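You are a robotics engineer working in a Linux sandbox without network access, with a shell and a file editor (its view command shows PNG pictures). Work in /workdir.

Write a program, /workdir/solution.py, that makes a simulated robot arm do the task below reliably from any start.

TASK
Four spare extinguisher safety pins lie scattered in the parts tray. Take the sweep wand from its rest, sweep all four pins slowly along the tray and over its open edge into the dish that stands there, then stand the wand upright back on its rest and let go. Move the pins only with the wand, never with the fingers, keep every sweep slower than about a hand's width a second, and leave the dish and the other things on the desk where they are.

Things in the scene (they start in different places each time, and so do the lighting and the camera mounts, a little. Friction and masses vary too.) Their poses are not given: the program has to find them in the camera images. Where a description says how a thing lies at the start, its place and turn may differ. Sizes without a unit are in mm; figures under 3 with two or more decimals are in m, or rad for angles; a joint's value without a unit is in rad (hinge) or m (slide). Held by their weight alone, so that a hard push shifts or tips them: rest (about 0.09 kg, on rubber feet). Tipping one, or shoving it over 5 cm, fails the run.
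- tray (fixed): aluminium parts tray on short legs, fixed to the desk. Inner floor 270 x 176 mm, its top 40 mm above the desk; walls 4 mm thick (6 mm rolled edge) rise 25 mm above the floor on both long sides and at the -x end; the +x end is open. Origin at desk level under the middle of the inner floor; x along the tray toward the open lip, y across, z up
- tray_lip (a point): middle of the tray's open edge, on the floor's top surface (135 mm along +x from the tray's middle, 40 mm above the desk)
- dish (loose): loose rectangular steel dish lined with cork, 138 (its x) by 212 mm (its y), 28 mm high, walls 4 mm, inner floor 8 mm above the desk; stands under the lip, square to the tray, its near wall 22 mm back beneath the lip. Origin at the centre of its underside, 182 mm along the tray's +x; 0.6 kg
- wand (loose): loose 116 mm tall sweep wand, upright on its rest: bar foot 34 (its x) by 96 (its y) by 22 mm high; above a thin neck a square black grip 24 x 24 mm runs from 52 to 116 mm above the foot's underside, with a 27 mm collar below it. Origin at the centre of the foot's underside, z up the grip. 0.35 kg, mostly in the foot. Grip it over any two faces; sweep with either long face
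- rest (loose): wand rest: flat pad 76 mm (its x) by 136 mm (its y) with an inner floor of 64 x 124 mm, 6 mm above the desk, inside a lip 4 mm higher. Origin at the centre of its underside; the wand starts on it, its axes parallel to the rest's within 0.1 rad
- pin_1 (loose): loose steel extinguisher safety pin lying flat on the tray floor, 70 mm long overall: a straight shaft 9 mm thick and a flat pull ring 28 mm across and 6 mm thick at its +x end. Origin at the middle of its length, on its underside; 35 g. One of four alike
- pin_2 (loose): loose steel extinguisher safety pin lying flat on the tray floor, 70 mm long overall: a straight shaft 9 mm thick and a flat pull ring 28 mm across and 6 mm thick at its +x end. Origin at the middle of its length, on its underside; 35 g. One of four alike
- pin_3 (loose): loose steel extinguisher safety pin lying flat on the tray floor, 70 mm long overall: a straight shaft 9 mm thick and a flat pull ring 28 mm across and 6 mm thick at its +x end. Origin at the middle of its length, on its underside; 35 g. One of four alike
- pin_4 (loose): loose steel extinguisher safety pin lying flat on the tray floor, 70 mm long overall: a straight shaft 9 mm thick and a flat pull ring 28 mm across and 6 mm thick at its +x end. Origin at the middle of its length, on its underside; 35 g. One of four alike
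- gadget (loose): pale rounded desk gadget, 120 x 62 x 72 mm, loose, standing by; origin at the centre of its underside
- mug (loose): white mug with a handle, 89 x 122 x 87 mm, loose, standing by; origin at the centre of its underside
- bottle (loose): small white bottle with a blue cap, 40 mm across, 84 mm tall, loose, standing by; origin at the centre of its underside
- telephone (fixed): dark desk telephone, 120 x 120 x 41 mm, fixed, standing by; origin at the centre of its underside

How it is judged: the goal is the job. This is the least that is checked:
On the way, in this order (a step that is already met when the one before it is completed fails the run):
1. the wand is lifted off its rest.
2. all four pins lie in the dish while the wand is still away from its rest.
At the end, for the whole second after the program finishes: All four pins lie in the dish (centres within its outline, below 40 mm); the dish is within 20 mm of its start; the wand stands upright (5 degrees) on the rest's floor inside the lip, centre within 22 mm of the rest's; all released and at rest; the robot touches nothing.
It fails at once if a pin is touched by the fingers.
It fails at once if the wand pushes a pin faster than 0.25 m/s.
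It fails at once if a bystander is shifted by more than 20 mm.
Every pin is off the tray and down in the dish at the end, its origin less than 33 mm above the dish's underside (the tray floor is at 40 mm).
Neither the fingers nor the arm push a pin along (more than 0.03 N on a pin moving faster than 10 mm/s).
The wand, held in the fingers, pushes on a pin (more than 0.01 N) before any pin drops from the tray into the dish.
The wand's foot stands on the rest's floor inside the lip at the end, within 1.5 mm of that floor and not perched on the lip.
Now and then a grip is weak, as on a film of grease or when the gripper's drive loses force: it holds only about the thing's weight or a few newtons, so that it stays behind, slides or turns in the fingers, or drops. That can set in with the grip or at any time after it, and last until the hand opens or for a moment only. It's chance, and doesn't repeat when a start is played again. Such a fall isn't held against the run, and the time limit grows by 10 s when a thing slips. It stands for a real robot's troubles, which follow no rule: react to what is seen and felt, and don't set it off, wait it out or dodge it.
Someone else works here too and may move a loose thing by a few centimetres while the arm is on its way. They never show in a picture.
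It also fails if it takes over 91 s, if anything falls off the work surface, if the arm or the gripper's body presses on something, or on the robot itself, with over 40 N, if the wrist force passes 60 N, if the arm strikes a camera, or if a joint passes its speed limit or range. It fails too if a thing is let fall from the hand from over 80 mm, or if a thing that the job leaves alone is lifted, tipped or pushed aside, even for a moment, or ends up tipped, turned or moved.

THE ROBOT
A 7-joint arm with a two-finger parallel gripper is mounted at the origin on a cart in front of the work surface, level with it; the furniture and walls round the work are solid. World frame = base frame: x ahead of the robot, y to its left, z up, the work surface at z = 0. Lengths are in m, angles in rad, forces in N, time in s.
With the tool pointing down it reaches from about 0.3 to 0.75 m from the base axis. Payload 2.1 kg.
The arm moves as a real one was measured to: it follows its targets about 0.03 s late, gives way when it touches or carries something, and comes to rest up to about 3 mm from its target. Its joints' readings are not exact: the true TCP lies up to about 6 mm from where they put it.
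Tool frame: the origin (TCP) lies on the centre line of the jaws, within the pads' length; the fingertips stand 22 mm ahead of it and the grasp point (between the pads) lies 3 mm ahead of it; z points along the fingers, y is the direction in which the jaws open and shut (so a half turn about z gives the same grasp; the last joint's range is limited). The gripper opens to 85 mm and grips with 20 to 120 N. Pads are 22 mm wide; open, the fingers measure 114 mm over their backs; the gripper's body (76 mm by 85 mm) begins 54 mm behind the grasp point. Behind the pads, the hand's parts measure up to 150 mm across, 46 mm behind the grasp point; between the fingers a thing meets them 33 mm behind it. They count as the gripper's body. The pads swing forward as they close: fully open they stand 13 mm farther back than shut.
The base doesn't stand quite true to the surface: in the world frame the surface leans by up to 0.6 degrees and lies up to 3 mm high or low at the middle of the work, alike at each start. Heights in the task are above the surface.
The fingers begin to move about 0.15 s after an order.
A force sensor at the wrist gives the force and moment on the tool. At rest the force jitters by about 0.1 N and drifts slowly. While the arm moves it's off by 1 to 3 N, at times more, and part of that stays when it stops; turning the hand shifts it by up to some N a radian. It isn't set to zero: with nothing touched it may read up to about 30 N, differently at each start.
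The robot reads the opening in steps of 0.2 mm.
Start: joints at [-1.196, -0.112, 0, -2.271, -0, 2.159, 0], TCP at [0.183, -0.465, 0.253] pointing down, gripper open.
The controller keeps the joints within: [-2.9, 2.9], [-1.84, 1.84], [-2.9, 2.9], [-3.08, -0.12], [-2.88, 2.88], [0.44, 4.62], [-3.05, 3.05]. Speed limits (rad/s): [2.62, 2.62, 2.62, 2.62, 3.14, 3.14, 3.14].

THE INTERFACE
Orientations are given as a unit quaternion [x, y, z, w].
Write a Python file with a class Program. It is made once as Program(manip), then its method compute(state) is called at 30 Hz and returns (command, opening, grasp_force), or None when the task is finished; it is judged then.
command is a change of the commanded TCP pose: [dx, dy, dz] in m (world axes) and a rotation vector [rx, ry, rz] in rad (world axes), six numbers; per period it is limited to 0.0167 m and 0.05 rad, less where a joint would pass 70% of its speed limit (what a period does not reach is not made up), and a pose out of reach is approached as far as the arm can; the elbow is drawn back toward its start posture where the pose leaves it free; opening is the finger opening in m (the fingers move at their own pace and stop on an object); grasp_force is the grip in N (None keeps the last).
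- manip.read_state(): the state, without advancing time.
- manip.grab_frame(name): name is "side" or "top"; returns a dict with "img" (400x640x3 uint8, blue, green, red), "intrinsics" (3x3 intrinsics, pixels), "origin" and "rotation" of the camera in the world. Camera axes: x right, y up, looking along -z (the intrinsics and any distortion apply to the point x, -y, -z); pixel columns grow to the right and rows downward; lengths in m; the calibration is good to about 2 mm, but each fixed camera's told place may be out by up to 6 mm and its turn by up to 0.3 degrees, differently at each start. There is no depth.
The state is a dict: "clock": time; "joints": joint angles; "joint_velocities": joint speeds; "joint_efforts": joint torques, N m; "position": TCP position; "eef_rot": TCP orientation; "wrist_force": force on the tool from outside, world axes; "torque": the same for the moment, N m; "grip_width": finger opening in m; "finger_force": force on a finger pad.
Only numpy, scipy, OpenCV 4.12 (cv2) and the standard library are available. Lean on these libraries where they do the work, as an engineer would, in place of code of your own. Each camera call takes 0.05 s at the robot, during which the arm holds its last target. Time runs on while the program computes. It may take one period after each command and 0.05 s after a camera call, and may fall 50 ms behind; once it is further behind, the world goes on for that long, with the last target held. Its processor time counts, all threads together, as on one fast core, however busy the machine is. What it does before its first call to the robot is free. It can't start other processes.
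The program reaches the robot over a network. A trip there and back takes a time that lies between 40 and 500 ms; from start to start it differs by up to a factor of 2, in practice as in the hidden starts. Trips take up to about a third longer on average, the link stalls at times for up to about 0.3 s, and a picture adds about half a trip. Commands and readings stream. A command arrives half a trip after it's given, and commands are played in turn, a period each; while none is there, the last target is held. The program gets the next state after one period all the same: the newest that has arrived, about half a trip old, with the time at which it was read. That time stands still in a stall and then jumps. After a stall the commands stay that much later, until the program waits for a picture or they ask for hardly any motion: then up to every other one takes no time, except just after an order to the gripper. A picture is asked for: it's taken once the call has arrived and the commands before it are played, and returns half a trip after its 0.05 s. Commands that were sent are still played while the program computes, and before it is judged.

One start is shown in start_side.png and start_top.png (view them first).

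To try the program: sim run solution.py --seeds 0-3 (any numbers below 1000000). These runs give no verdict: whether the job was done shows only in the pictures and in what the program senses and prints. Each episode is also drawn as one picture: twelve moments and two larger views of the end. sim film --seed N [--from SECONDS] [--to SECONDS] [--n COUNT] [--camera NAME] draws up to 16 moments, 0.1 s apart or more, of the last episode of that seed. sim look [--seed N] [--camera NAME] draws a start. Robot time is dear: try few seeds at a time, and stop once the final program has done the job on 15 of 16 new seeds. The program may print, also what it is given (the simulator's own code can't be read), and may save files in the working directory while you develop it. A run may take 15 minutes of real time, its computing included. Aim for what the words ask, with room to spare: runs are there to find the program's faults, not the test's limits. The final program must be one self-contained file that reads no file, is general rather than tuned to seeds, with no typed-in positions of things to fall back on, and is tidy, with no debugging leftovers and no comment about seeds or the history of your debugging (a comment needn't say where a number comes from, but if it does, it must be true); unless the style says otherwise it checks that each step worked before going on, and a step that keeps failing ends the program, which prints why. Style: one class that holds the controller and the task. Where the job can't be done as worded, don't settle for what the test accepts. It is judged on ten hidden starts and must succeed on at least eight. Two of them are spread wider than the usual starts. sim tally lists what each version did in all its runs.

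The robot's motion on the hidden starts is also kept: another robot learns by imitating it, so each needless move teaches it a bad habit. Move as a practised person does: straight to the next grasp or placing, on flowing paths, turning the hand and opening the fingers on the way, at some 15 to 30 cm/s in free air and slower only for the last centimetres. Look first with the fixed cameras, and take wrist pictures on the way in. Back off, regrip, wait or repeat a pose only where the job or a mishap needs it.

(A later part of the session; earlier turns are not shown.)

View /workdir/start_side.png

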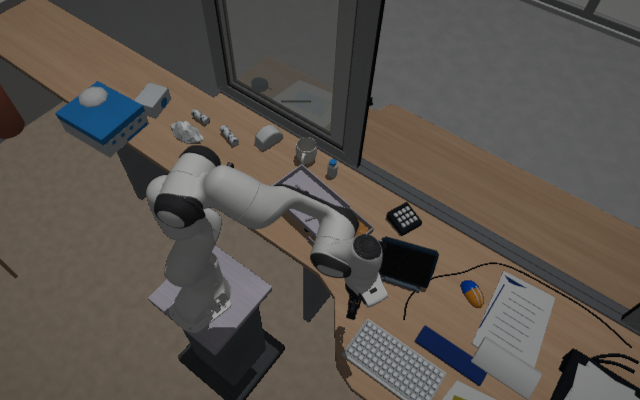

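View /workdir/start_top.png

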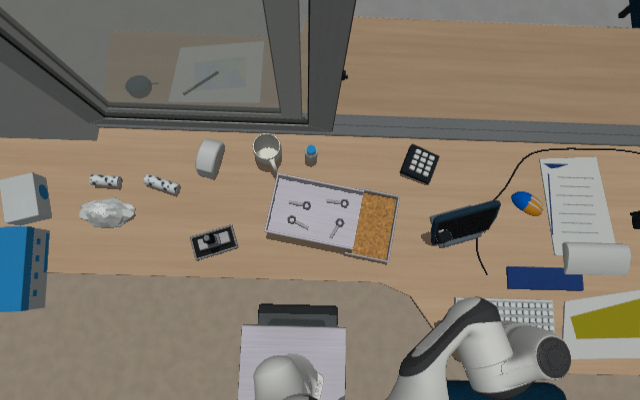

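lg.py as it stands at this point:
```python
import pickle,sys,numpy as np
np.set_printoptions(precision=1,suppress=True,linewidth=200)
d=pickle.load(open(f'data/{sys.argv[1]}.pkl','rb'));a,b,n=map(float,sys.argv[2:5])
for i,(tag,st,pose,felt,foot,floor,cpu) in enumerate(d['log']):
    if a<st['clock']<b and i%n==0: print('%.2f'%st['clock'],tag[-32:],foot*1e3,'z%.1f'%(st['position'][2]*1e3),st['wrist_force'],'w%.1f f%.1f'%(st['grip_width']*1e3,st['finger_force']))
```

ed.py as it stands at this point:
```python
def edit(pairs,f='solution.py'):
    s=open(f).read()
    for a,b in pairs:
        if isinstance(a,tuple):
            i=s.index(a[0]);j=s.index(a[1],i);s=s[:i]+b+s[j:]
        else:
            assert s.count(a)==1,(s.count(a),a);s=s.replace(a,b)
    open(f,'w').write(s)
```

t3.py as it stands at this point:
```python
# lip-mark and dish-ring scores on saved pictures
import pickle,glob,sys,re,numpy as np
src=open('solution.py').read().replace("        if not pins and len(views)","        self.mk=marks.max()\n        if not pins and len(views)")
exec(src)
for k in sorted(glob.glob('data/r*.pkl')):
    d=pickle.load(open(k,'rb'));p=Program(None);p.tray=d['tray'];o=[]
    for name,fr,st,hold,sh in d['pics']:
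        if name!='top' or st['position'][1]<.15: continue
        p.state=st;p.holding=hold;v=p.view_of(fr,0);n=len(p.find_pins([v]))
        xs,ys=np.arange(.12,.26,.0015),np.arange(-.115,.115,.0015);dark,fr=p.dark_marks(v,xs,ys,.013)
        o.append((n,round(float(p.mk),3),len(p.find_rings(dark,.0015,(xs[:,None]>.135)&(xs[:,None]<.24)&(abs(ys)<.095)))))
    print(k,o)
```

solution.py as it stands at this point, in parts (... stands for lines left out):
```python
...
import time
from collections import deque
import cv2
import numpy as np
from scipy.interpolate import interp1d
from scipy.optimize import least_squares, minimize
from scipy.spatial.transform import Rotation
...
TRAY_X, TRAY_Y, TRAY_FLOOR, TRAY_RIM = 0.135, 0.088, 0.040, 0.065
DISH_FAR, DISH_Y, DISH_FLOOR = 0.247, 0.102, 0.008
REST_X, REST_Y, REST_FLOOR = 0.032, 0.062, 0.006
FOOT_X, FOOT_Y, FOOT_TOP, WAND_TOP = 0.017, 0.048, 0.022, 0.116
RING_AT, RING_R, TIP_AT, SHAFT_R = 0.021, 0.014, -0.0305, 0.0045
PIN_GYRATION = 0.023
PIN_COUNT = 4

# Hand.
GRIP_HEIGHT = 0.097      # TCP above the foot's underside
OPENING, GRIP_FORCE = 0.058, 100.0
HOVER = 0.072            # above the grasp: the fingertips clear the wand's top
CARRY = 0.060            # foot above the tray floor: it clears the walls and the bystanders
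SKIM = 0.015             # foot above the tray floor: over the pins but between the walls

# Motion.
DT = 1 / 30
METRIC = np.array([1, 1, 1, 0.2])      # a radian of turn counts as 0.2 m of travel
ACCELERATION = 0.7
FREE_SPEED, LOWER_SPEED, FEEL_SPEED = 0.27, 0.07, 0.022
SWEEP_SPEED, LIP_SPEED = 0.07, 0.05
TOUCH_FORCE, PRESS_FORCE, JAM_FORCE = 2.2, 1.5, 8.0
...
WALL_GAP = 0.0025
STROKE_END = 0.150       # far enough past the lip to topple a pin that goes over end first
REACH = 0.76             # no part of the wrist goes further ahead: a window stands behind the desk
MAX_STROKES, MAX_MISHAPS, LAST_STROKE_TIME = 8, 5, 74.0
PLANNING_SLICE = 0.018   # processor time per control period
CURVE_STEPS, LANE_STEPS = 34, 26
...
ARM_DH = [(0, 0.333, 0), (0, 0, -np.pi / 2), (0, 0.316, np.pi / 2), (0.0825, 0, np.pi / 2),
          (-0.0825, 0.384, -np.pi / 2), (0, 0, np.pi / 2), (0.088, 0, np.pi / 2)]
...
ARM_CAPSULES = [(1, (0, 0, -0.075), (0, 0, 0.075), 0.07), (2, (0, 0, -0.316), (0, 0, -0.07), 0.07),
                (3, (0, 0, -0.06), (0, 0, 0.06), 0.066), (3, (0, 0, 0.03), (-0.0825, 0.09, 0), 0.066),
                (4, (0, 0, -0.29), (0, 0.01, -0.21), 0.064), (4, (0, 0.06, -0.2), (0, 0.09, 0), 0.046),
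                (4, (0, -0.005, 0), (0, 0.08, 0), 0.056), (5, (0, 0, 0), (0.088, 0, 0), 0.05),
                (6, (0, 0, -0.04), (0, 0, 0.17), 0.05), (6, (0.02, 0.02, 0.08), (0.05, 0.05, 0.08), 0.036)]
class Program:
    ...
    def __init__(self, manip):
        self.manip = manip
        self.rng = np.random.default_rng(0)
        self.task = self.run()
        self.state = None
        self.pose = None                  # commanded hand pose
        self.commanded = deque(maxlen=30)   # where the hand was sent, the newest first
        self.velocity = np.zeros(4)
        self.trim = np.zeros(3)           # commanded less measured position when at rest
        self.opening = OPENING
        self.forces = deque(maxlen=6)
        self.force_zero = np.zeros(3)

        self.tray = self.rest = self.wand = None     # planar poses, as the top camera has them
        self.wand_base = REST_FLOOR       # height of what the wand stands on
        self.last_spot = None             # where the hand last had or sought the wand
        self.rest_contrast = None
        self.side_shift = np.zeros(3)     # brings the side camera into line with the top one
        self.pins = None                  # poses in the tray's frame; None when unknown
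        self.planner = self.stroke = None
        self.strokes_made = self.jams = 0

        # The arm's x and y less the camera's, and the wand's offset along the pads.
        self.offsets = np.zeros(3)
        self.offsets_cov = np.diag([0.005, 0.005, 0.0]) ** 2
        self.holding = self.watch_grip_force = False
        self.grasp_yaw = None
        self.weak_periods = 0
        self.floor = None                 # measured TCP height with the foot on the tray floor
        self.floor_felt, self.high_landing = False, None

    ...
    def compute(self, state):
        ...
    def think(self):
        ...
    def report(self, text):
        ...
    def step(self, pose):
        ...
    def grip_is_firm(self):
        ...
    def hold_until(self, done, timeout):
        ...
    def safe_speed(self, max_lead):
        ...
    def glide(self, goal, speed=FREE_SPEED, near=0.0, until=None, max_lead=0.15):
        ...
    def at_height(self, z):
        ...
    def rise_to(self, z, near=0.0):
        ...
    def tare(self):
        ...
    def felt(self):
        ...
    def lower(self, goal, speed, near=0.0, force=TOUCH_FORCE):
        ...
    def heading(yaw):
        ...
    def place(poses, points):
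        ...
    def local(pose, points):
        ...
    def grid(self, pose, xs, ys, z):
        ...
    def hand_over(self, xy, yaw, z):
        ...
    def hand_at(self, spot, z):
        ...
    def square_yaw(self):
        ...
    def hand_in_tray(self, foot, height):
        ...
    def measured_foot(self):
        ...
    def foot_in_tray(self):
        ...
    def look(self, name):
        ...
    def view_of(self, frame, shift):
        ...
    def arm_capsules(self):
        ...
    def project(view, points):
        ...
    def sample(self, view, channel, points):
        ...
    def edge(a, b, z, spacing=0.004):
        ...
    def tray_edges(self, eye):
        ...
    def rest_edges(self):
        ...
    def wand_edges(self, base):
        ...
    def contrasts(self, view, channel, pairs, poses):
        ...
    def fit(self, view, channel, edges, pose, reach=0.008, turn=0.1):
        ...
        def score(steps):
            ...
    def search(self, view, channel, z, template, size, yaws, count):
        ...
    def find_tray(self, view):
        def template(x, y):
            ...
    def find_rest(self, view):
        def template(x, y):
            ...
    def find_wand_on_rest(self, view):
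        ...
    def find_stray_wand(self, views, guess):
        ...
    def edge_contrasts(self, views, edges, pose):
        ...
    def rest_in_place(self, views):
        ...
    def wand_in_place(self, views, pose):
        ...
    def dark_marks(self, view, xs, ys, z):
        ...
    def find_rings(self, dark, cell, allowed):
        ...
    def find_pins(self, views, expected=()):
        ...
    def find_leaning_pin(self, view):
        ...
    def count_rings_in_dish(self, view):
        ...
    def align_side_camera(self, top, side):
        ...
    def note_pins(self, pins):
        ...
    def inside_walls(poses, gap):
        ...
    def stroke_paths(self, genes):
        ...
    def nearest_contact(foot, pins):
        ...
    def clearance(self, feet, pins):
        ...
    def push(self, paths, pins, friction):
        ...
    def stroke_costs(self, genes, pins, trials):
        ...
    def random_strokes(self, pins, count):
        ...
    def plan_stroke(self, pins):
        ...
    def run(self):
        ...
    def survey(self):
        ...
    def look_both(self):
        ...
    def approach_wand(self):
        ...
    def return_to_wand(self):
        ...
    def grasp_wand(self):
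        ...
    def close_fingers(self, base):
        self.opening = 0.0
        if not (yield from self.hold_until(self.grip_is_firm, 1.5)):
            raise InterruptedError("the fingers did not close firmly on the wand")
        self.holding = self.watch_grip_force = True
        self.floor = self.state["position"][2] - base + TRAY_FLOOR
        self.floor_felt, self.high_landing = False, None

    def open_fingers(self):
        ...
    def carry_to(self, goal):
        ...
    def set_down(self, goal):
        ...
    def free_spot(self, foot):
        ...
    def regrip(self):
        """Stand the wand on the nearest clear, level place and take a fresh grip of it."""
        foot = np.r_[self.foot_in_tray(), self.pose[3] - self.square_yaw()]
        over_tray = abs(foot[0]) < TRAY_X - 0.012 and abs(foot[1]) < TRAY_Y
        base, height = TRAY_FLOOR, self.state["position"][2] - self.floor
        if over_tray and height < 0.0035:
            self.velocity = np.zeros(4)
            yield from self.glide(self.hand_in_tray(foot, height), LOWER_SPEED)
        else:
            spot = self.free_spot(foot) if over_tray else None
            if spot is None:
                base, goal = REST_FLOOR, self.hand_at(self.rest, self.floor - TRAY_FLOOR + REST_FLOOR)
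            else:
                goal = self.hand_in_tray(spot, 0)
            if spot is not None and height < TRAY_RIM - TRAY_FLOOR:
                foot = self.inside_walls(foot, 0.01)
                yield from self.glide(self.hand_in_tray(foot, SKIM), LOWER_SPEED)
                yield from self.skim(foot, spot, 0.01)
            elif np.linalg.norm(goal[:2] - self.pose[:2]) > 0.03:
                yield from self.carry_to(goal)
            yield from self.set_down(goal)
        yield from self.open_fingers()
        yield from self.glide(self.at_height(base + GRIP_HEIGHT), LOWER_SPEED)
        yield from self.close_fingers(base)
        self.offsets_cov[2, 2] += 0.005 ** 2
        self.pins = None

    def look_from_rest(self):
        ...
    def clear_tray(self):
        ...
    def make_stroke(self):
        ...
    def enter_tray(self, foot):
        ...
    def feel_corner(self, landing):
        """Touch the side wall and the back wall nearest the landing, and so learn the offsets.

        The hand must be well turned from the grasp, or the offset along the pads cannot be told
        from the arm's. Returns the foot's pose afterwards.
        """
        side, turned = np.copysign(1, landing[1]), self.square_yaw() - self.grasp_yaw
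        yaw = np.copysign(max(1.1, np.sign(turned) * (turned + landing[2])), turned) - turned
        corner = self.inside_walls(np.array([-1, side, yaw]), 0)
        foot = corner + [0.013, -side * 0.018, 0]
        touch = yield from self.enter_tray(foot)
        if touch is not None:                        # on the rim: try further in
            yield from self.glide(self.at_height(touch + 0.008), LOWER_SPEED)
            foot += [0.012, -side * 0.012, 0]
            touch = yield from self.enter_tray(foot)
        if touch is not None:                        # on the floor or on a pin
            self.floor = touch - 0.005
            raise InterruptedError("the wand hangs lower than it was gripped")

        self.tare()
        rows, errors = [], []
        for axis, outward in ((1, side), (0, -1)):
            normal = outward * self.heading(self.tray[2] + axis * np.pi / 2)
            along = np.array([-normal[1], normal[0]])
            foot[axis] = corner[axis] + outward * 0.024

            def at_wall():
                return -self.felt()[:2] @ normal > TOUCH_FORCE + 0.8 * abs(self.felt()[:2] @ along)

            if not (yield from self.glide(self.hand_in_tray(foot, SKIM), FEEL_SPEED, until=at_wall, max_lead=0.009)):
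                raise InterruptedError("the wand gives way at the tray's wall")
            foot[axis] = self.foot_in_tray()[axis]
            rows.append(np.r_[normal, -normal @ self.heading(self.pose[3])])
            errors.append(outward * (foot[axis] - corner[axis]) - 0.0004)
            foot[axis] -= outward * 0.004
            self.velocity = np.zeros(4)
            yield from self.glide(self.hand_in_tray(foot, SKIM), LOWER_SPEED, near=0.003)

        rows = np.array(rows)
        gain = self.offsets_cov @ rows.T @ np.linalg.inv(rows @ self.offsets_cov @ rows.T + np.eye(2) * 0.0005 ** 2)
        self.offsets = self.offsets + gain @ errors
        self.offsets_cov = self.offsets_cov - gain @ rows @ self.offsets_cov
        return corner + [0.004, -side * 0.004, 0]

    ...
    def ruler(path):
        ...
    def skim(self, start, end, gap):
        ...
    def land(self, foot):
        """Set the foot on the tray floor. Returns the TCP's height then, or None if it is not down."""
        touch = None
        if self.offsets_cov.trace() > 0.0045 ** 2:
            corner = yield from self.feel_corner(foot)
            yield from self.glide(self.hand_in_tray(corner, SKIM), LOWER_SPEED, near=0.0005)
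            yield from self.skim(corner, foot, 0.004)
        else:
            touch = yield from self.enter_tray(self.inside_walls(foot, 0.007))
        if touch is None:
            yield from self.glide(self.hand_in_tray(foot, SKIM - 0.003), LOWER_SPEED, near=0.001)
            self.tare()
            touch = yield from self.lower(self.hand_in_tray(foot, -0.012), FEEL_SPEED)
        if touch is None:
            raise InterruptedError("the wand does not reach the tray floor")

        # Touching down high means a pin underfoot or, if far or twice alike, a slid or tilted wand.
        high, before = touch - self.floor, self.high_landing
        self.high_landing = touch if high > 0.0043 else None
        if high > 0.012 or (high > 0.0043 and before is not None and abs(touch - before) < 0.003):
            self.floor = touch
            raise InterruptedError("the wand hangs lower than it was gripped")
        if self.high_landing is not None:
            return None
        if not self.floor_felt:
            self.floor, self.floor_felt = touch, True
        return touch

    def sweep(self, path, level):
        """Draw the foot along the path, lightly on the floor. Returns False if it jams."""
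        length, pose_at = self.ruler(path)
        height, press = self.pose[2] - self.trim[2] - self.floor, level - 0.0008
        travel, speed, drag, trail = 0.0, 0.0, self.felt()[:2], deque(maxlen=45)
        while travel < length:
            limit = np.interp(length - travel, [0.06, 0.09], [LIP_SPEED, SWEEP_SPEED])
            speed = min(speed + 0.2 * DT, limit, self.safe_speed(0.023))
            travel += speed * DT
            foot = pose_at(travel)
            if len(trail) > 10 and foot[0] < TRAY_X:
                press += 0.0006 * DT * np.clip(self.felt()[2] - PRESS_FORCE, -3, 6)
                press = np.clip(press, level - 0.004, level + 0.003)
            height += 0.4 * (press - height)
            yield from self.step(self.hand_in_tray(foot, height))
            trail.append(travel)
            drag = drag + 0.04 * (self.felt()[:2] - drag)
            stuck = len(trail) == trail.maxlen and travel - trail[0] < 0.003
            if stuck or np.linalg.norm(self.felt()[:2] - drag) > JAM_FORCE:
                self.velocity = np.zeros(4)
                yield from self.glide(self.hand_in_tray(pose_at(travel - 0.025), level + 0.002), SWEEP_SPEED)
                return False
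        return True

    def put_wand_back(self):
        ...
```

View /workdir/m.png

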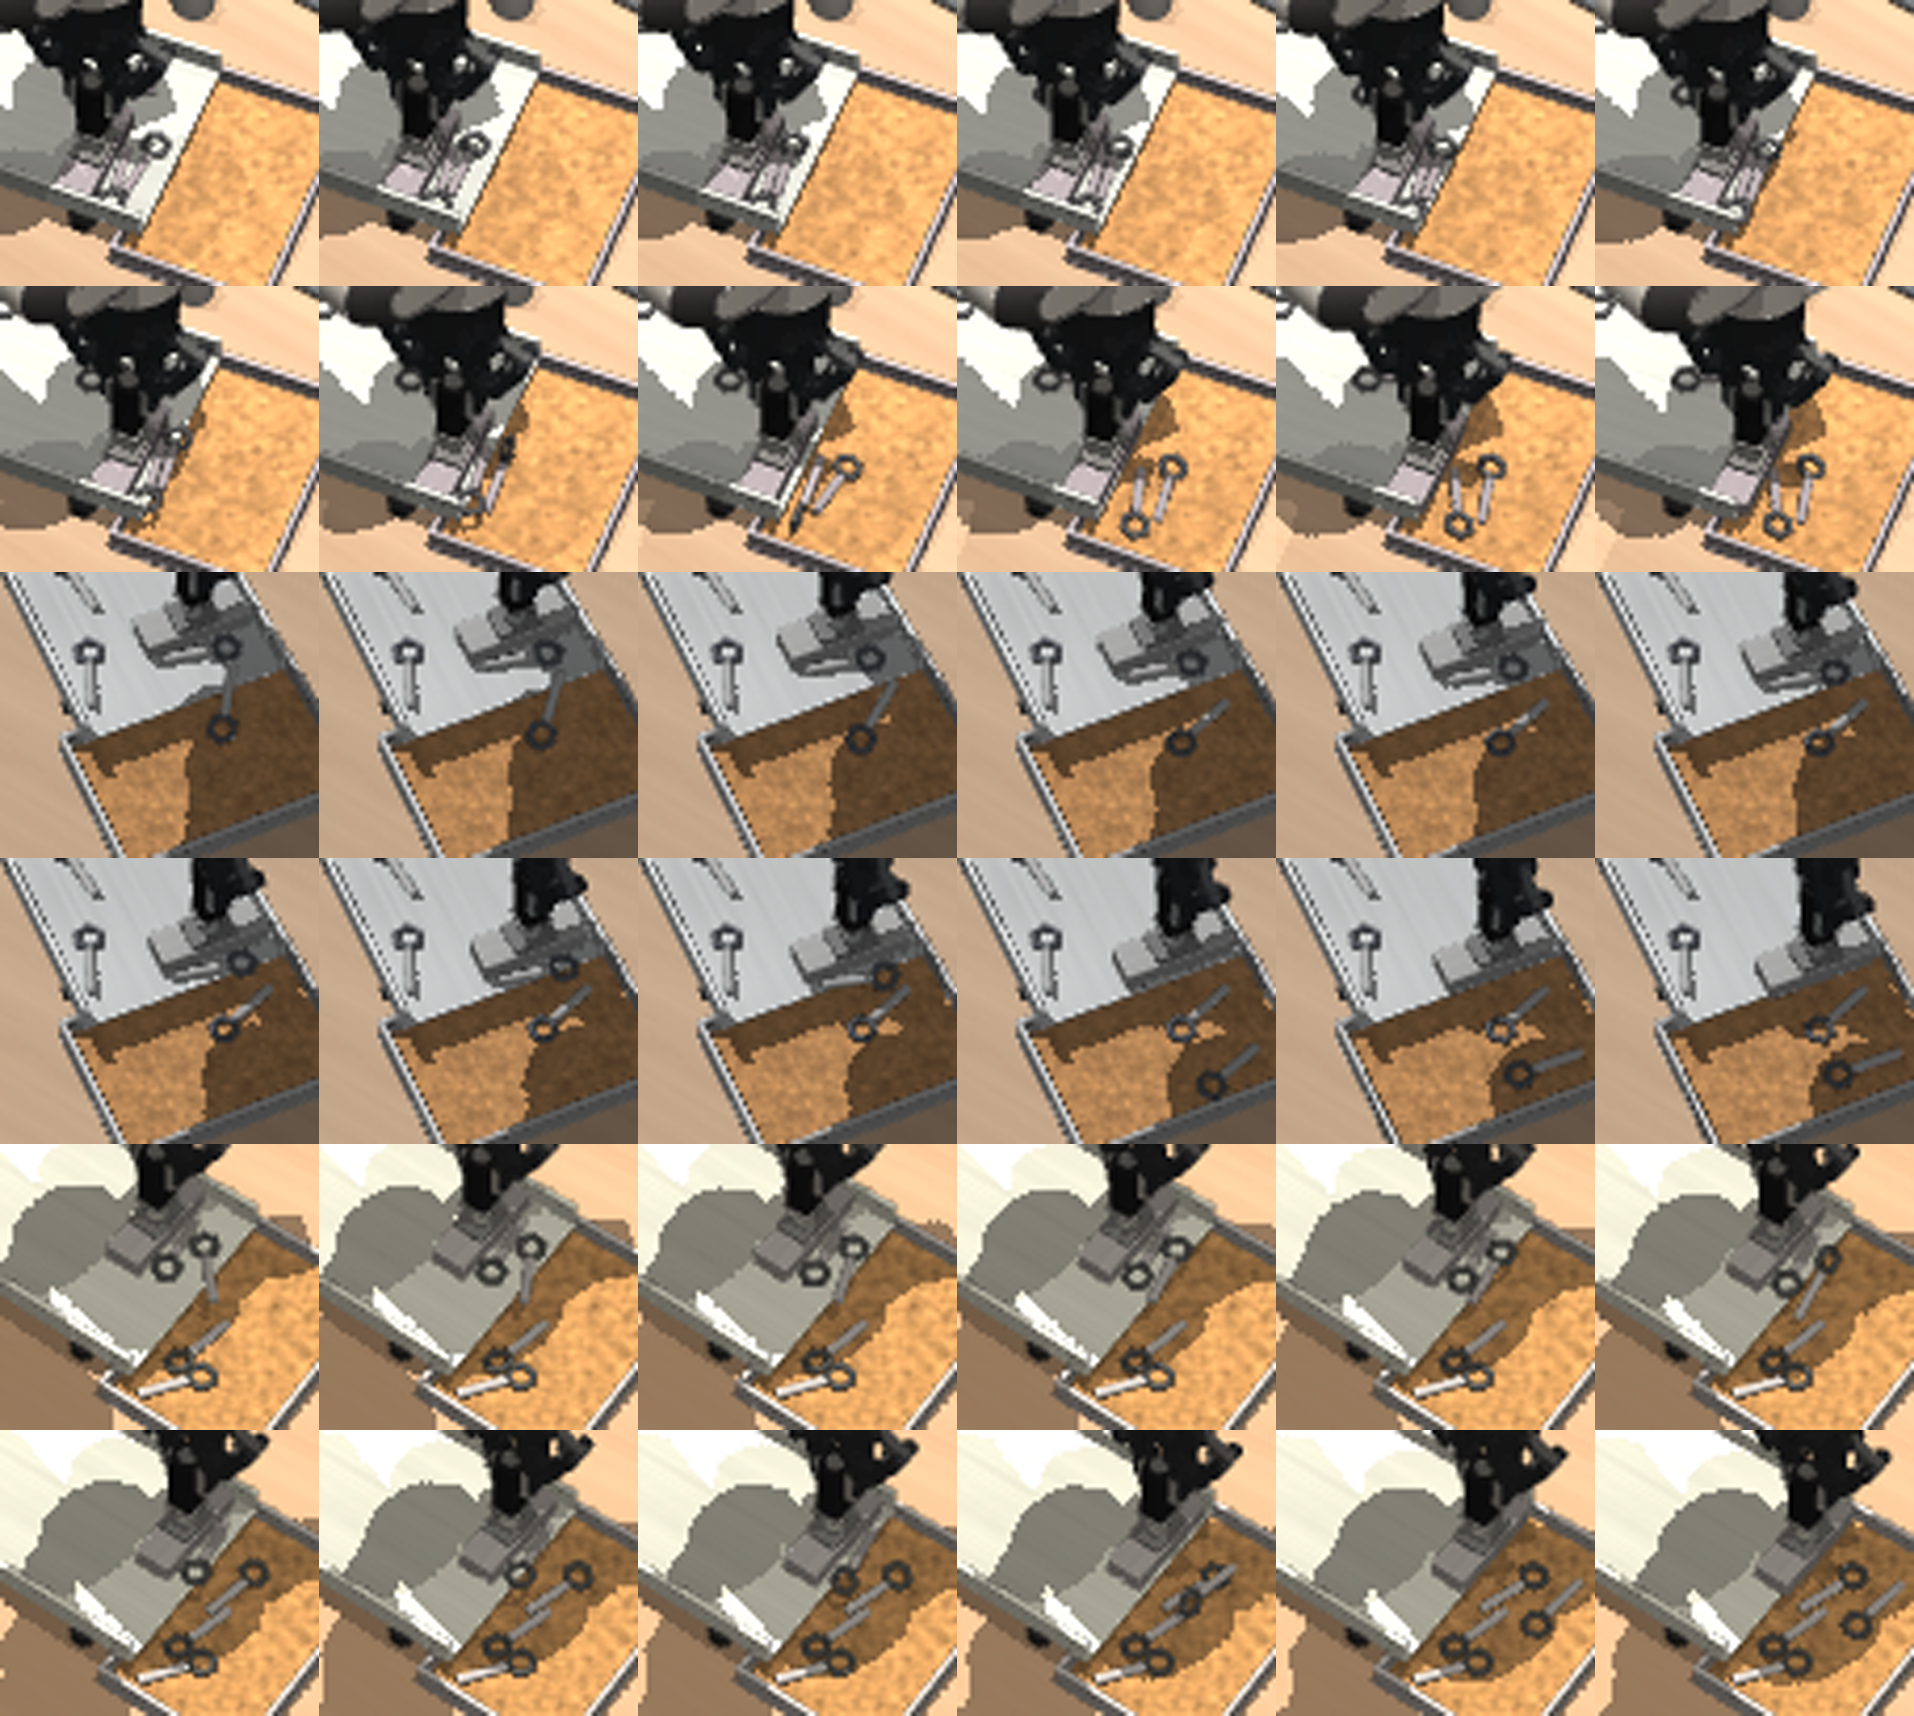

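```bash
cd /workdir; cat > kick.py <<'E'
from solution import *
import pickle,glob,sys,os
np.set_printoptions(precision=1,suppress=True,linewidth=220)
ims=[]
for k in sorted(glob.glob('data/r*.pkl'),key=os.path.getmtime)[int(sys.argv[1]):]:
    d=pickle.load(open(k,'rb'));L=d['log'];p=Program(None);p.tray=d['tray'];ev=[]
    for a,b in zip(L,L[1:]):
        if ('sweep' in b[0] or b[0].endswith('make_stroke/glide')) and b[1]['position'][2]<b[5]+.006:
            df=b[1]['finger_force']-a[1]['finger_force'];dt=np.linalg.norm(b[1]['torque']-a[1]['torque'])
            if b[4][0]>.06 and (abs(df)>.6 or dt>.2): ev.append('t%.1f x%.0f df%.1f dT%.2f'%(b[1]['clock'],b[4][0]*1e3,df,dt))
    print(k,ev)
    name,fr,st,hold,sh=[q for q in d['pics'] if q[0]=='top'][-1];p.state=st;v=p.view_of(fr,0)
    im=cv2.remap(fr['img'],p.project(v,p.grid(p.tray,np.arange(.09,.27,.0008),np.arange(-.125,.125,.0008),.015)),None,cv2.INTER_CUBIC)
    im=(255*(im/im.max())**.8).astype('u1');cv2.putText(im,k[5:10],(2,14),0,.5,(255,0,0));ims.append(im)
ims+=[ims[0]*0]*(-len(ims)%6)
cv2.imwrite('m.png',np.vstack([np.hstack(ims[i:i+6]) for i in range(0,len(ims),6)]))
E
python3 kick.py 0; python3 lg.py r5633 15.9 16.7 1
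```

View /workdir/m.png

```text
data/r5145.pkl ['t19.0 x109 df1.7 dT0.06', 't19.1 x114 df-0.6 dT0.08', 't19.2 x117 df1.6 dT0.02', 't28.3 x79 df-0.1 dT0.25', 't28.3 x83 df0.0 dT0.23', 't28.9 x113 df-1.2 dT0.53', 't29.0 x115 df1.5 dT0.10', 't29.0 x117 df0.2 dT0.61', 't29.0 x119 df0.1 dT0.60', 't29.1 x120 df0.1 dT0.21']
data/r4874.pkl ['t20.1 x114 df0.9 dT0.33', 't20.1 x115 df0.2 dT0.50', 't20.1 x117 df0.6 dT0.20', 't20.1 x119 df1.5 dT0.13', 't37.0 x104 df-1.4 dT0.04', 't37.0 x104 df1.8 dT0.03', 't37.5 x126 df0.0 dT0.21', 't37.5 x126 df-0.1 dT0.28', 't37.9 x108 df-0.1 dT0.20']
data/r5553.pkl ['t15.3 x85 df3.0 dT0.11', 't15.3 x86 df2.4 dT0.08', 't15.6 x100 df0.7 dT0.06', 't15.7 x102 df0.0 dT0.22', 't15.7 x103 df-0.0 dT0.30', 't22.8 x114 df0.4 dT0.20', 't23.5 x151 df-0.2 dT0.20']
data/r5250.pkl ['t18.7 x96 df3.0 dT0.43', 't18.7 x98 df4.7 dT0.98', 't18.7 x99 df-0.4 dT0.67', 't18.8 x101 df2.1 dT0.13', 't18.8 x103 df1.9 dT0.19', 't19.0 x115 df1.1 dT0.20', 't19.1 x117 df2.1 dT0.08', 't19.9 x154 df-0.1 dT0.44', 't27.2 x108 df0.1 dT0.20', 't27.2 x110 df-2.2 dT0.28', 't27.3 x111 df2.1 dT0.09', 't27.3 x115 df-1.6 dT0.07', 't27.4 x116 df2.1 dT0.07']
data/r5289.pkl ['t16.5 x103 df9.7 dT0.16', 't16.5 x104 df0.0 dT0.20', 't16.8 x117 df1.4 dT0.09', 't24.7 x63 df-0.1 dT0.31', 't24.8 x63 df-0.0 dT0.21', 't24.9 x62 df-0.0 dT0.25', 't25.7 x105 df1.4 dT0.06']
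data/r5633.pkl ['t15.6 x68 df1.2 dT0.23', 't15.6 x70 df2.0 dT0.19', 't15.7 x74 df-0.7 dT0.42', 't15.7 x76 df0.1 dT0.37', 't15.8 x84 df0.5 dT0.22', 't15.9 x85 df0.6 dT0.26', 't16.6 x119 df1.0 dT0.14', 't16.6 x121 df-0.1 dT0.26', 't24.9 x115 df-1.9 dT0.05', 't24.9 x116 df2.3 dT0.03']
data/r5376.pkl []
data/r5471.pkl ['t17.0 x71 df2.9 dT0.05', 't17.1 x73 df2.3 dT0.12', 't17.1 x78 df-0.2 dT0.23', 't18.0 x113 df2.7 dT0.45', 't18.0 x114 df3.8 dT0.11', 't18.1 x116 df1.3 dT0.37', 't25.8 x81 df2.9 dT0.18', 't26.1 x98 df0.8 dT0.07', 't26.1 x100 df2.8 dT0.11']
data/r4711.pkl ['t21.3 x64 df5.6 dT0.42', 't21.4 x67 df2.2 dT0.50', 't22.3 x114 df-2.0 dT0.23', 't22.3 x115 df2.0 dT0.21', 't30.9 x99 df4.6 dT0.05', 't30.9 x100 df1.2 dT0.06', 't31.2 x115 df-2.0 dT0.11', 't31.2 x117 df2.3 dT0.15']
data/r5263.pkl ['t41.2 x98 df2.0 dT0.07', 't41.3 x101 df2.5 dT0.05', 't41.3 x102 df3.8 dT0.13', 't51.3 x104 df1.5 dT0.05', 't51.4 x108 df-1.9 dT0.03', 't51.4 x112 df1.8 dT0.01', 't51.5 x113 df-1.7 dT0.02', 't51.5 x115 df1.8 dT0.02']
data/r5302.pkl ['t26.4 x60 df-0.1 dT0.21', 't26.6 x62 df-0.1 dT0.36', 't27.1 x91 df1.7 dT0.24', 't27.1 x93 df1.3 dT0.08', 't27.2 x94 df0.2 dT0.21', 't27.6 x114 df0.6 dT0.23', 't27.6 x116 df0.0 dT0.48', 't27.6 x117 df1.7 dT0.17']
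data/r5716.pkl ['t21.0 x106 df2.6 dT0.07', 't21.0 x108 df-0.9 dT0.21', 't21.1 x109 df1.5 dT0.17', 't21.1 x113 df0.7 dT0.03', 't30.0 x98 df-1.2 dT0.27', 't30.1 x99 df1.8 dT0.24', 't31.2 x153 df-0.0 dT0.21']
data/r5663.pkl ['t26.3 x74 df5.5 dT0.10', 't26.4 x76 df1.3 dT0.09', 't26.7 x95 df1.6 dT0.04', 't26.8 x97 df1.5 dT0.05']
data/r5508.pkl ['t27.3 x104 df1.0 dT0.23', 't27.3 x107 df1.9 dT0.40', 't27.5 x115 df-0.9 dT0.07', 't27.5 x117 df1.8 dT0.16', 't38.5 x75 df-1.2 dT0.13', 't38.6 x78 df1.9 dT0.15', 't39.0 x97 df-0.0 dT0.24', 't39.2 x107 df0.0 dT0.22', 't39.3 x115 df2.7 dT0.17', 't39.4 x116 df4.4 dT0.08', 't39.4 x118 df3.9 dT0.16', 't39.7 x135 df2.0 dT0.03']
15.92 ear_tray/make_stroke/sweep/sweep [87.2 36.8] z140.2 [ 0.5  0.9 -7.4] w22.9 f103.1
15.95 ear_tray/make_stroke/sweep/sweep [89.  36.8] z140.2 [ 1.1 -0.2 -7.9] w22.9 f103.1
15.98 ear_tray/make_stroke/sweep/sweep [90.7 36.8] z140.2 [ 0.5 -0.4 -7.4] w22.9 f103.1
16.01 ear_tray/make_stroke/sweep/sweep [92.  36.8] z140.2 [ 0.4 -0.4 -7.5] w22.9 f103.1
16.05 ear_tray/make_stroke/sweep/sweep [94.  36.8] z140.3 [ 0.3 -0.1 -7.6] w22.9 f103.1
16.08 ear_tray/make_stroke/sweep/sweep [95.6 36.7] z140.3 [ 0.2  0.3 -7.5] w22.9 f103.1
16.12 ear_tray/make_stroke/sweep/sweep [97.2 36.7] z140.3 [ 0.   0.2 -7.8] w22.9 f103.1
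16.15 ear_tray/make_stroke/sweep/sweep [98.9 36.7] z140.3 [ 0.1 -0.2 -8. ] w22.9 f103.1
16.18 ear_tray/make_stroke/sweep/sweep [100.5  36.7] z140.3 [ 0.2  0.1 -7.8] w22.9 f103.1
16.22 ear_tray/make_stroke/sweep/sweep [102.2  36.7] z140.3 [ 0.4 -0.1 -7.6] w22.9 f103.1
16.24 ear_tray/make_stroke/sweep/sweep [103.4  36.7] z140.3 [ 0.8 -0.3 -7.6] w22.9 f103.1
16.28 ear_tray/make_stroke/sweep/sweep [105.6  36.7] z140.3 [ 0.8 -0.1 -7.7] w22.9 f103.1
16.32 ear_tray/make_stroke/sweep/sweep [107.3  36.7] z140.4 [ 0.4  0.  -7.5] w22.9 f103.1
16.35 ear_tray/make_stroke/sweep/sweep [109.   36.7] z140.4 [ 0.9 -0.1 -7.2] w22.9 f103.1
16.38 ear_tray/make_stroke/sweep/sweep [110.6  36.7] z140.4 [ 0.4 -0.4 -7.2] w22.9 f103.1
16.42 ear_tray/make_stroke/sweep/sweep [112.3  36.7] z140.4 [ 0.5 -0.2 -7.5] w22.9 f103.1
16.45 ear_tray/make_stroke/sweep/sweep [114.   36.7] z140.4 [ 0.3 -0.1 -8. ] w22.9 f103.1
16.48 ear_tray/make_stroke/sweep/sweep [115.7  36.7] z140.4 [ 0.4 -0.5 -8.3] w22.9 f103.6
16.52 ear_tray/make_stroke/sweep/sweep [117.4  36.7] z140.4 [ 0.7 -0.2 -8.1] w22.9 f104.0
16.55 ear_tray/make_stroke/sweep/sweep [119.   36.7] z140.3 [ 0.3 -0.1 -6.3] w22.9 f105.0
16.58 ear_tray/make_stroke/sweep/sweep [120.7  36.8] z140.3 [ 0.5 -0.4 -8.4] w22.9 f104.9
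16.62 ear_tray/make_stroke/sweep/sweep [122.4  36.8] z140.3 [-0.1  0.2 -7.7] w22.9 f104.9
16.65 ear_tray/make_stroke/sweep/sweep [124.   36.7] z140.3 [ 0.4 -0.3 -8.1] w22.9 f104.9
16.68 ear_tray/make_stroke/sweep/sweep [125.7  36.7] z140.3 [-0.2 -0.1 -8.2] w22.9 f104.9
```

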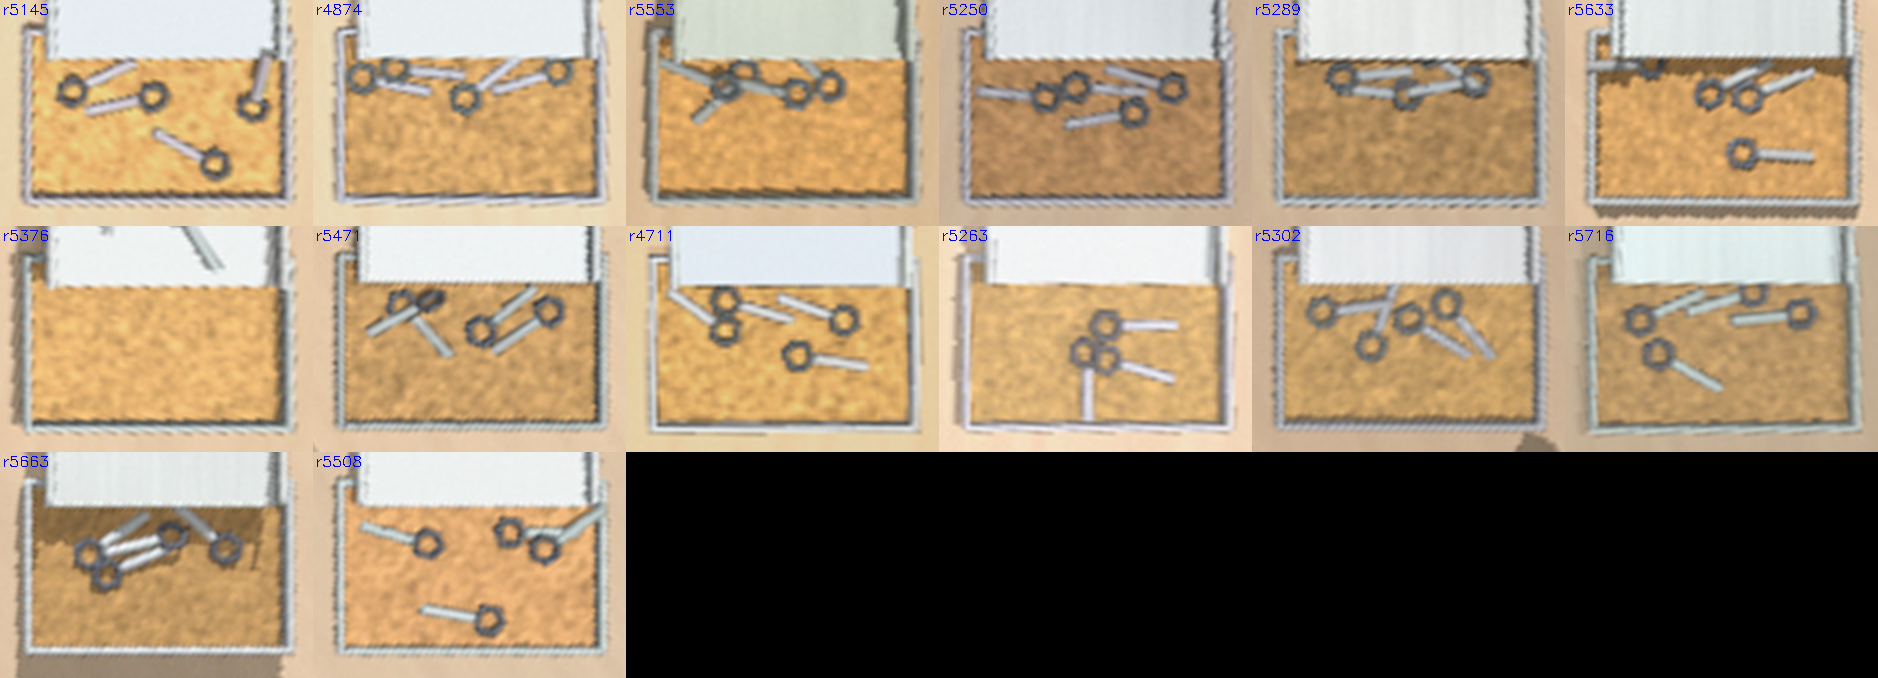

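```bash
cd /workdir; python3 - <<'E'
from ed import edit
edit([
("0.058, 100.0","0.058, 60.0"),
("""            if len(trail) > 10 and foot[0] < TRAY_X:
""","""            near_lip = np.interp(foot[0], [0.04, 0.06], [0, 1])
            if len(trail) > 10 and not near_lip:
"""),
("height += 0.4 * (press - height)","height += 0.4 * (press + 0.0023 * near_lip - height)"),
('''"""Draw the foot along the path, lightly on the floor. Returns False if it jams."""''',
 '''"""Draw the foot lightly along the floor, easing off it near the lip. False if it jams."""'''),
("if self.offsets_cov.trace() > 0.0045 ** 2:","if not self.corner_felt:"),
("""        self.floor_felt, self.high_landing = False, None

    # ---""","""        self.corner_felt = self.floor_felt = False      # with the present grip
        self.high_landing = None

    # ---"""),
("""        self.floor_felt, self.high_landing = False, None
""","""        self.corner_felt, self.floor_felt, self.high_landing = False, False, None
"""),
("        return corner + [0.004","        self.corner_felt = True\n        return corner + [0.004"),
("self.offsets_cov[2, 2] += 0.005 ** 2","self.offsets_cov[2, 2] += 0.003 ** 2"),
])
E
sim run dbg.py --seeds 20-27 | grep -v drawn; python3 kick.py -8
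```

View /workdir/m.png

```text
seed 20: ran (33.62 s, 0.2 s of it while the program computed)
  peaks (forces smoothed over 0.04 s; joint_speed as a share of its limit): {'wrist_N': 6.75, 'joint_speed': 0.45}
  printed:
     12.6 s  land 0.4 at [-115.5   37.5    0. ] got [-114.5   35.7] off [ 1.7  7.7 -7.1]
     18.1 s  stroke 1: 2 pin(s) left on the tray
     20.9 s  land 0.3 at [-82.9 -37.5   0. ] got [-82.5 -38.4] off [ 1.7  7.7 -7.1]
     25.9 s  stroke 2: 0 pin(s) left on the tray
     32.3 s  done: the tray is clear, 4 pull rings show in the dish, and the wand stands on its rest
    r5137
seed 21: ran (83.61 s, 0.29 s of it while the program computed)
  peaks (forces smoothed over 0.04 s; joint_speed as a share of its limit): {'wrist_N': 6.94, 'joint_speed': 0.4}
  printed:
     13.2 s  land 1.5 at [-104.   -34.2   -0.7] got [-102.1  -35.6] off [-9.   3.3  0.2]
     18.6 s  stroke 1: 2 pin(s) left on the tray
     21.4 s  land 0.5 at [-107.9   37.5    0. ] got [-106.4   38.2] off [-9.   3.3  0.2]
     26.7 s  stroke 2: 0 pin(s) left on the tray
     33.4 s  land 1.6 at [55.9 37.4 -0.4] got [56.7 36.2] off [-9.   3.3  0.2]
     36.4 s  stroke 3: 0 pin(s) left on the tray
     42.9 s  land 1.5 at [45.9 32.3  0. ] got [46.3 31. ] off [-9.   3.3  0.2]
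     46.5 s  stroke 4: 0 pin(s) left on the tray
     53.2 s  land 1.5 at [49.7 37.4 -0.4] got [50.4 36.3] off [-9.   3.3  0.2]
     56.3 s  stroke 5: 0 pin(s) left on the tray
     63.0 s  land 1.6 at [60.5 37.  -1.7] got [61.1 36.1] off [-9.   3.3  0.2]
     66.0 s  stroke 6: 0 pin(s) left on the tray
     72.7 s  land 1.6 at [60.7 37.5  0.1] got [61.4 36.4] off [-9.   3.3  0.2]
     75.7 s  stroke 7: 0 pin(s) left on the tray
    Stopped at 81.8 s: 1 pin(s) still on the tray after 7 strokes
    r5839
seed 22: ran (37.83 s, 0.28 s of it while the program computed)
  peaks (forces smoothed over 0.04 s; joint_speed as a share of its limit): {'wrist_N': 13.14, 'joint_speed': 0.43}
  printed:
     15.5 s  land 2.5 at [-81.6 -51.7  68. ] got [-79.7 -53.8] off [-1.1  6.  -6.6]
     23.0 s  stroke 1: 1 pin(s) left on the tray
     25.6 s  land 0.4 at [-22.5 -37.5   0. ] got [-21.9 -38.5] off [-1.1  6.  -6.6]
     29.7 s  stroke 2: 0 pin(s) left on the tray
     36.4 s  done: the tray is clear, 2 pull rings show in the dish, and the wand stands on its rest
    r5057
seed 23: ran (35.58 s, 0.19 s of it while the program computed)
  peaks (forces smoothed over 0.04 s; joint_speed as a share of its limit): {'wrist_N': 9.09, 'joint_speed': 0.41}
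  printed:
     13.7 s  land 0.9 at [-99.4  33.8 -21. ] got [-98.8  32.7] off [-2.2 10.2 -8.8]
     20.0 s  stroke 1: 2 pin(s) left on the tray
     22.9 s  land 0.1 at [-103.5  -37.5    0. ] got [-102.4  -37.9] off [-2.2 10.2 -8.8]
     28.2 s  stroke 2: 0 pin(s) left on the tray
     34.2 s  done: the tray is clear, 4 pull rings show in the dish, and the wand stands on its rest
    r5596
seed 24: ran (34.53 s, 0.24 s of it while the program computed)
  peaks (forces smoothed over 0.04 s; joint_speed as a share of its limit): {'wrist_N': 8.61, 'joint_speed': 0.46}
  printed:
     11.8 s  land 1.0 at [-100.6   37.5    0. ] got [-99.6  35.8] off [ 6.2 -6.4  4.8]
     17.1 s  stroke 1: 2 pin(s) left on the tray
     20.3 s  land -0.2 at [-84.1  13.5 -52.5] got [-83.6  13.3] off [ 6.2 -6.4  4.8]
     26.7 s  stroke 2: 0 pin(s) left on the tray
     33.1 s  done: the tray is clear, 4 pull rings show in the dish, and the wand stands on its rest
    r4886
seed 25: ran (27.16 s, 0.2 s of it while the program computed)
  peaks (forces smoothed over 0.04 s; joint_speed as a share of its limit): {'wrist_N': 5.43, 'joint_speed': 0.43}
  printed:
     13.3 s  land 1.6 at [-114.1   26.1    1.2] got [-112.3   24.1] off [ 5.6  4.2 -6.3]
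     18.9 s  stroke 1: 0 pin(s) left on the tray
     25.8 s  done: the tray is clear, 3 pull rings show in the dish, and the wand stands on its rest
    r5021
seed 26: ran (54.18 s, 0.25 s of it while the program computed)
  peaks (forces smoothed over 0.04 s; joint_speed as a share of its limit): {'wrist_N': 8.86, 'joint_speed': 0.41}
  printed:
     13.9 s  land 2.6 at [-22.5  37.5   0. ] got [-21.8  35.2] off [ 4.8 -0.2 -1.1]
     18.1 s  stroke 1: 3 pin(s) left on the tray
     20.6 s  land 0.5 at [ 20.6 -37.5   0. ] got [ 20.3 -38.1] off [ 4.8 -0.2 -1.1]
     24.2 s  stroke 2: 2 pin(s) left on the tray
     27.6 s  land -0.6 at [-88.5  -3.3 -40.2] got [-88.4  -3.8] off [ 4.8 -0.2 -1.1]
     34.1 s  stroke 3: 1 pin(s) left on the tray
     38.0 s  land 0.3 at [-74.8 -29.9  97.5] got [-74.2 -30.9] off [ 4.8 -0.2 -1.1]
     45.3 s  stroke 4: 0 pin(s) left on the tray
     52.8 s  done: the tray is clear, 4 pull rings show in the dish, and the wand stands on its rest
    r5606
seed 27: ran (37.47 s, 0.2 s of it while the program computed)
  peaks (forces smoothed over 0.04 s; joint_speed as a share of its limit): {'wrist_N': 14.99, 'joint_speed': 0.41}
  printed:
      6.6 s  the grip has gone slack
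      6.8 s  the wand slipped out of the fingers
     17.2 s  land 1.5 at [-86.4  -3.3  22.1] got [-84.9  -5.2] off [-3.4  5.5 -5.9]
     22.8 s  stroke 1: 1 pin(s) left on the tray
     25.3 s  land 0.9 at [ 17.  -37.5   0. ] got [ 17.5 -38.1] off [-3.4  5.5 -5.9]
     28.9 s  stroke 2: 0 pin(s) left on the tray
     36.1 s  done: the tray is clear, 4 pull rings show in the dish, and the wand stands on its rest
    r4936
8 run
data/r5137.pkl ['t16.0 x92 df-0.4 dT0.97', 't16.0 x94 df0.3 dT0.82', 't16.1 x95 df-0.1 dT0.39', 't16.1 x97 df0.3 dT0.50', 't16.1 x99 df0.0 dT0.33', 't23.9 x97 df3.4 dT0.04', 't23.9 x99 df0.9 dT0.03', 't24.2 x113 df2.3 dT0.02']
data/r5596.pkl ['t18.1 x98 df0.3 dT0.43', 't18.1 x100 df0.9 dT0.96', 't18.2 x102 df0.2 dT0.60', 't26.6 x117 df0.8 dT0.03']
data/r5057.pkl ['t20.6 x79 df-0.0 dT0.21', 't28.0 x113 df0.5 dT0.23', 't28.1 x115 df0.1 dT0.30', 't28.1 x118 df0.0 dT0.22']
data/r5021.pkl ['t16.6 x87 df1.2 dT0.27', 't16.8 x95 df0.7 dT0.11', 't17.0 x105 df0.8 dT0.02']
data/r4886.pkl ['t15.0 x96 df1.6 dT0.42', 't15.1 x98 df0.9 dT0.22', 't15.1 x99 df0.8 dT0.14', 't24.4 x81 df-0.1 dT0.52', 't24.4 x85 df-0.1 dT0.55', 't24.8 x99 df-0.6 dT1.17', 't24.8 x103 df1.2 dT0.39', 't24.9 x104 df-0.4 dT0.65', 't25.0 x111 df-0.0 dT0.46', 't25.8 x150 df0.0 dT0.24', 't25.8 x152 df-0.0 dT0.20', 't25.9 x154 df-0.1 dT0.36']
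data/r5839.pkl ['t16.6 x98 df1.3 dT0.10', 't16.7 x101 df1.1 dT0.19', 't16.7 x102 df1.9 dT0.31', 't16.7 x104 df-0.1 dT0.25', 't16.9 x114 df1.5 dT0.05', 't24.9 x105 df-1.0 dT0.02', 't24.9 x107 df0.9 dT0.08', 't63.0 x61 df-0.2 dT0.42', 't63.0 x61 df0.0 dT0.35', 't63.2 x61 df-0.5 dT0.35', 't72.7 x61 df0.4 dT0.74', 't72.7 x61 df-0.2 dT0.34', 't72.9 x61 df-0.3 dT0.24', 't72.9 x61 df-0.4 dT0.35']
data/r5606.pkl ['t16.4 x114 df0.7 dT0.17', 't23.3 x153 df-0.0 dT0.24', 't43.3 x93 df-0.2 dT0.92', 't43.3 x95 df-0.0 dT0.83', 't43.3 x98 df0.1 dT1.58', 't43.4 x99 df-0.0 dT1.15', 't43.4 x101 df0.0 dT0.38']
data/r4936.pkl ['t20.8 x95 df1.0 dT0.07', 't20.9 x97 df1.9 dT0.05', 't21.2 x113 df1.0 dT0.02', 't21.2 x115 df-0.8 dT0.01', 't21.3 x117 df0.8 dT0.01', 't27.2 x115 df1.6 dT0.02']
```

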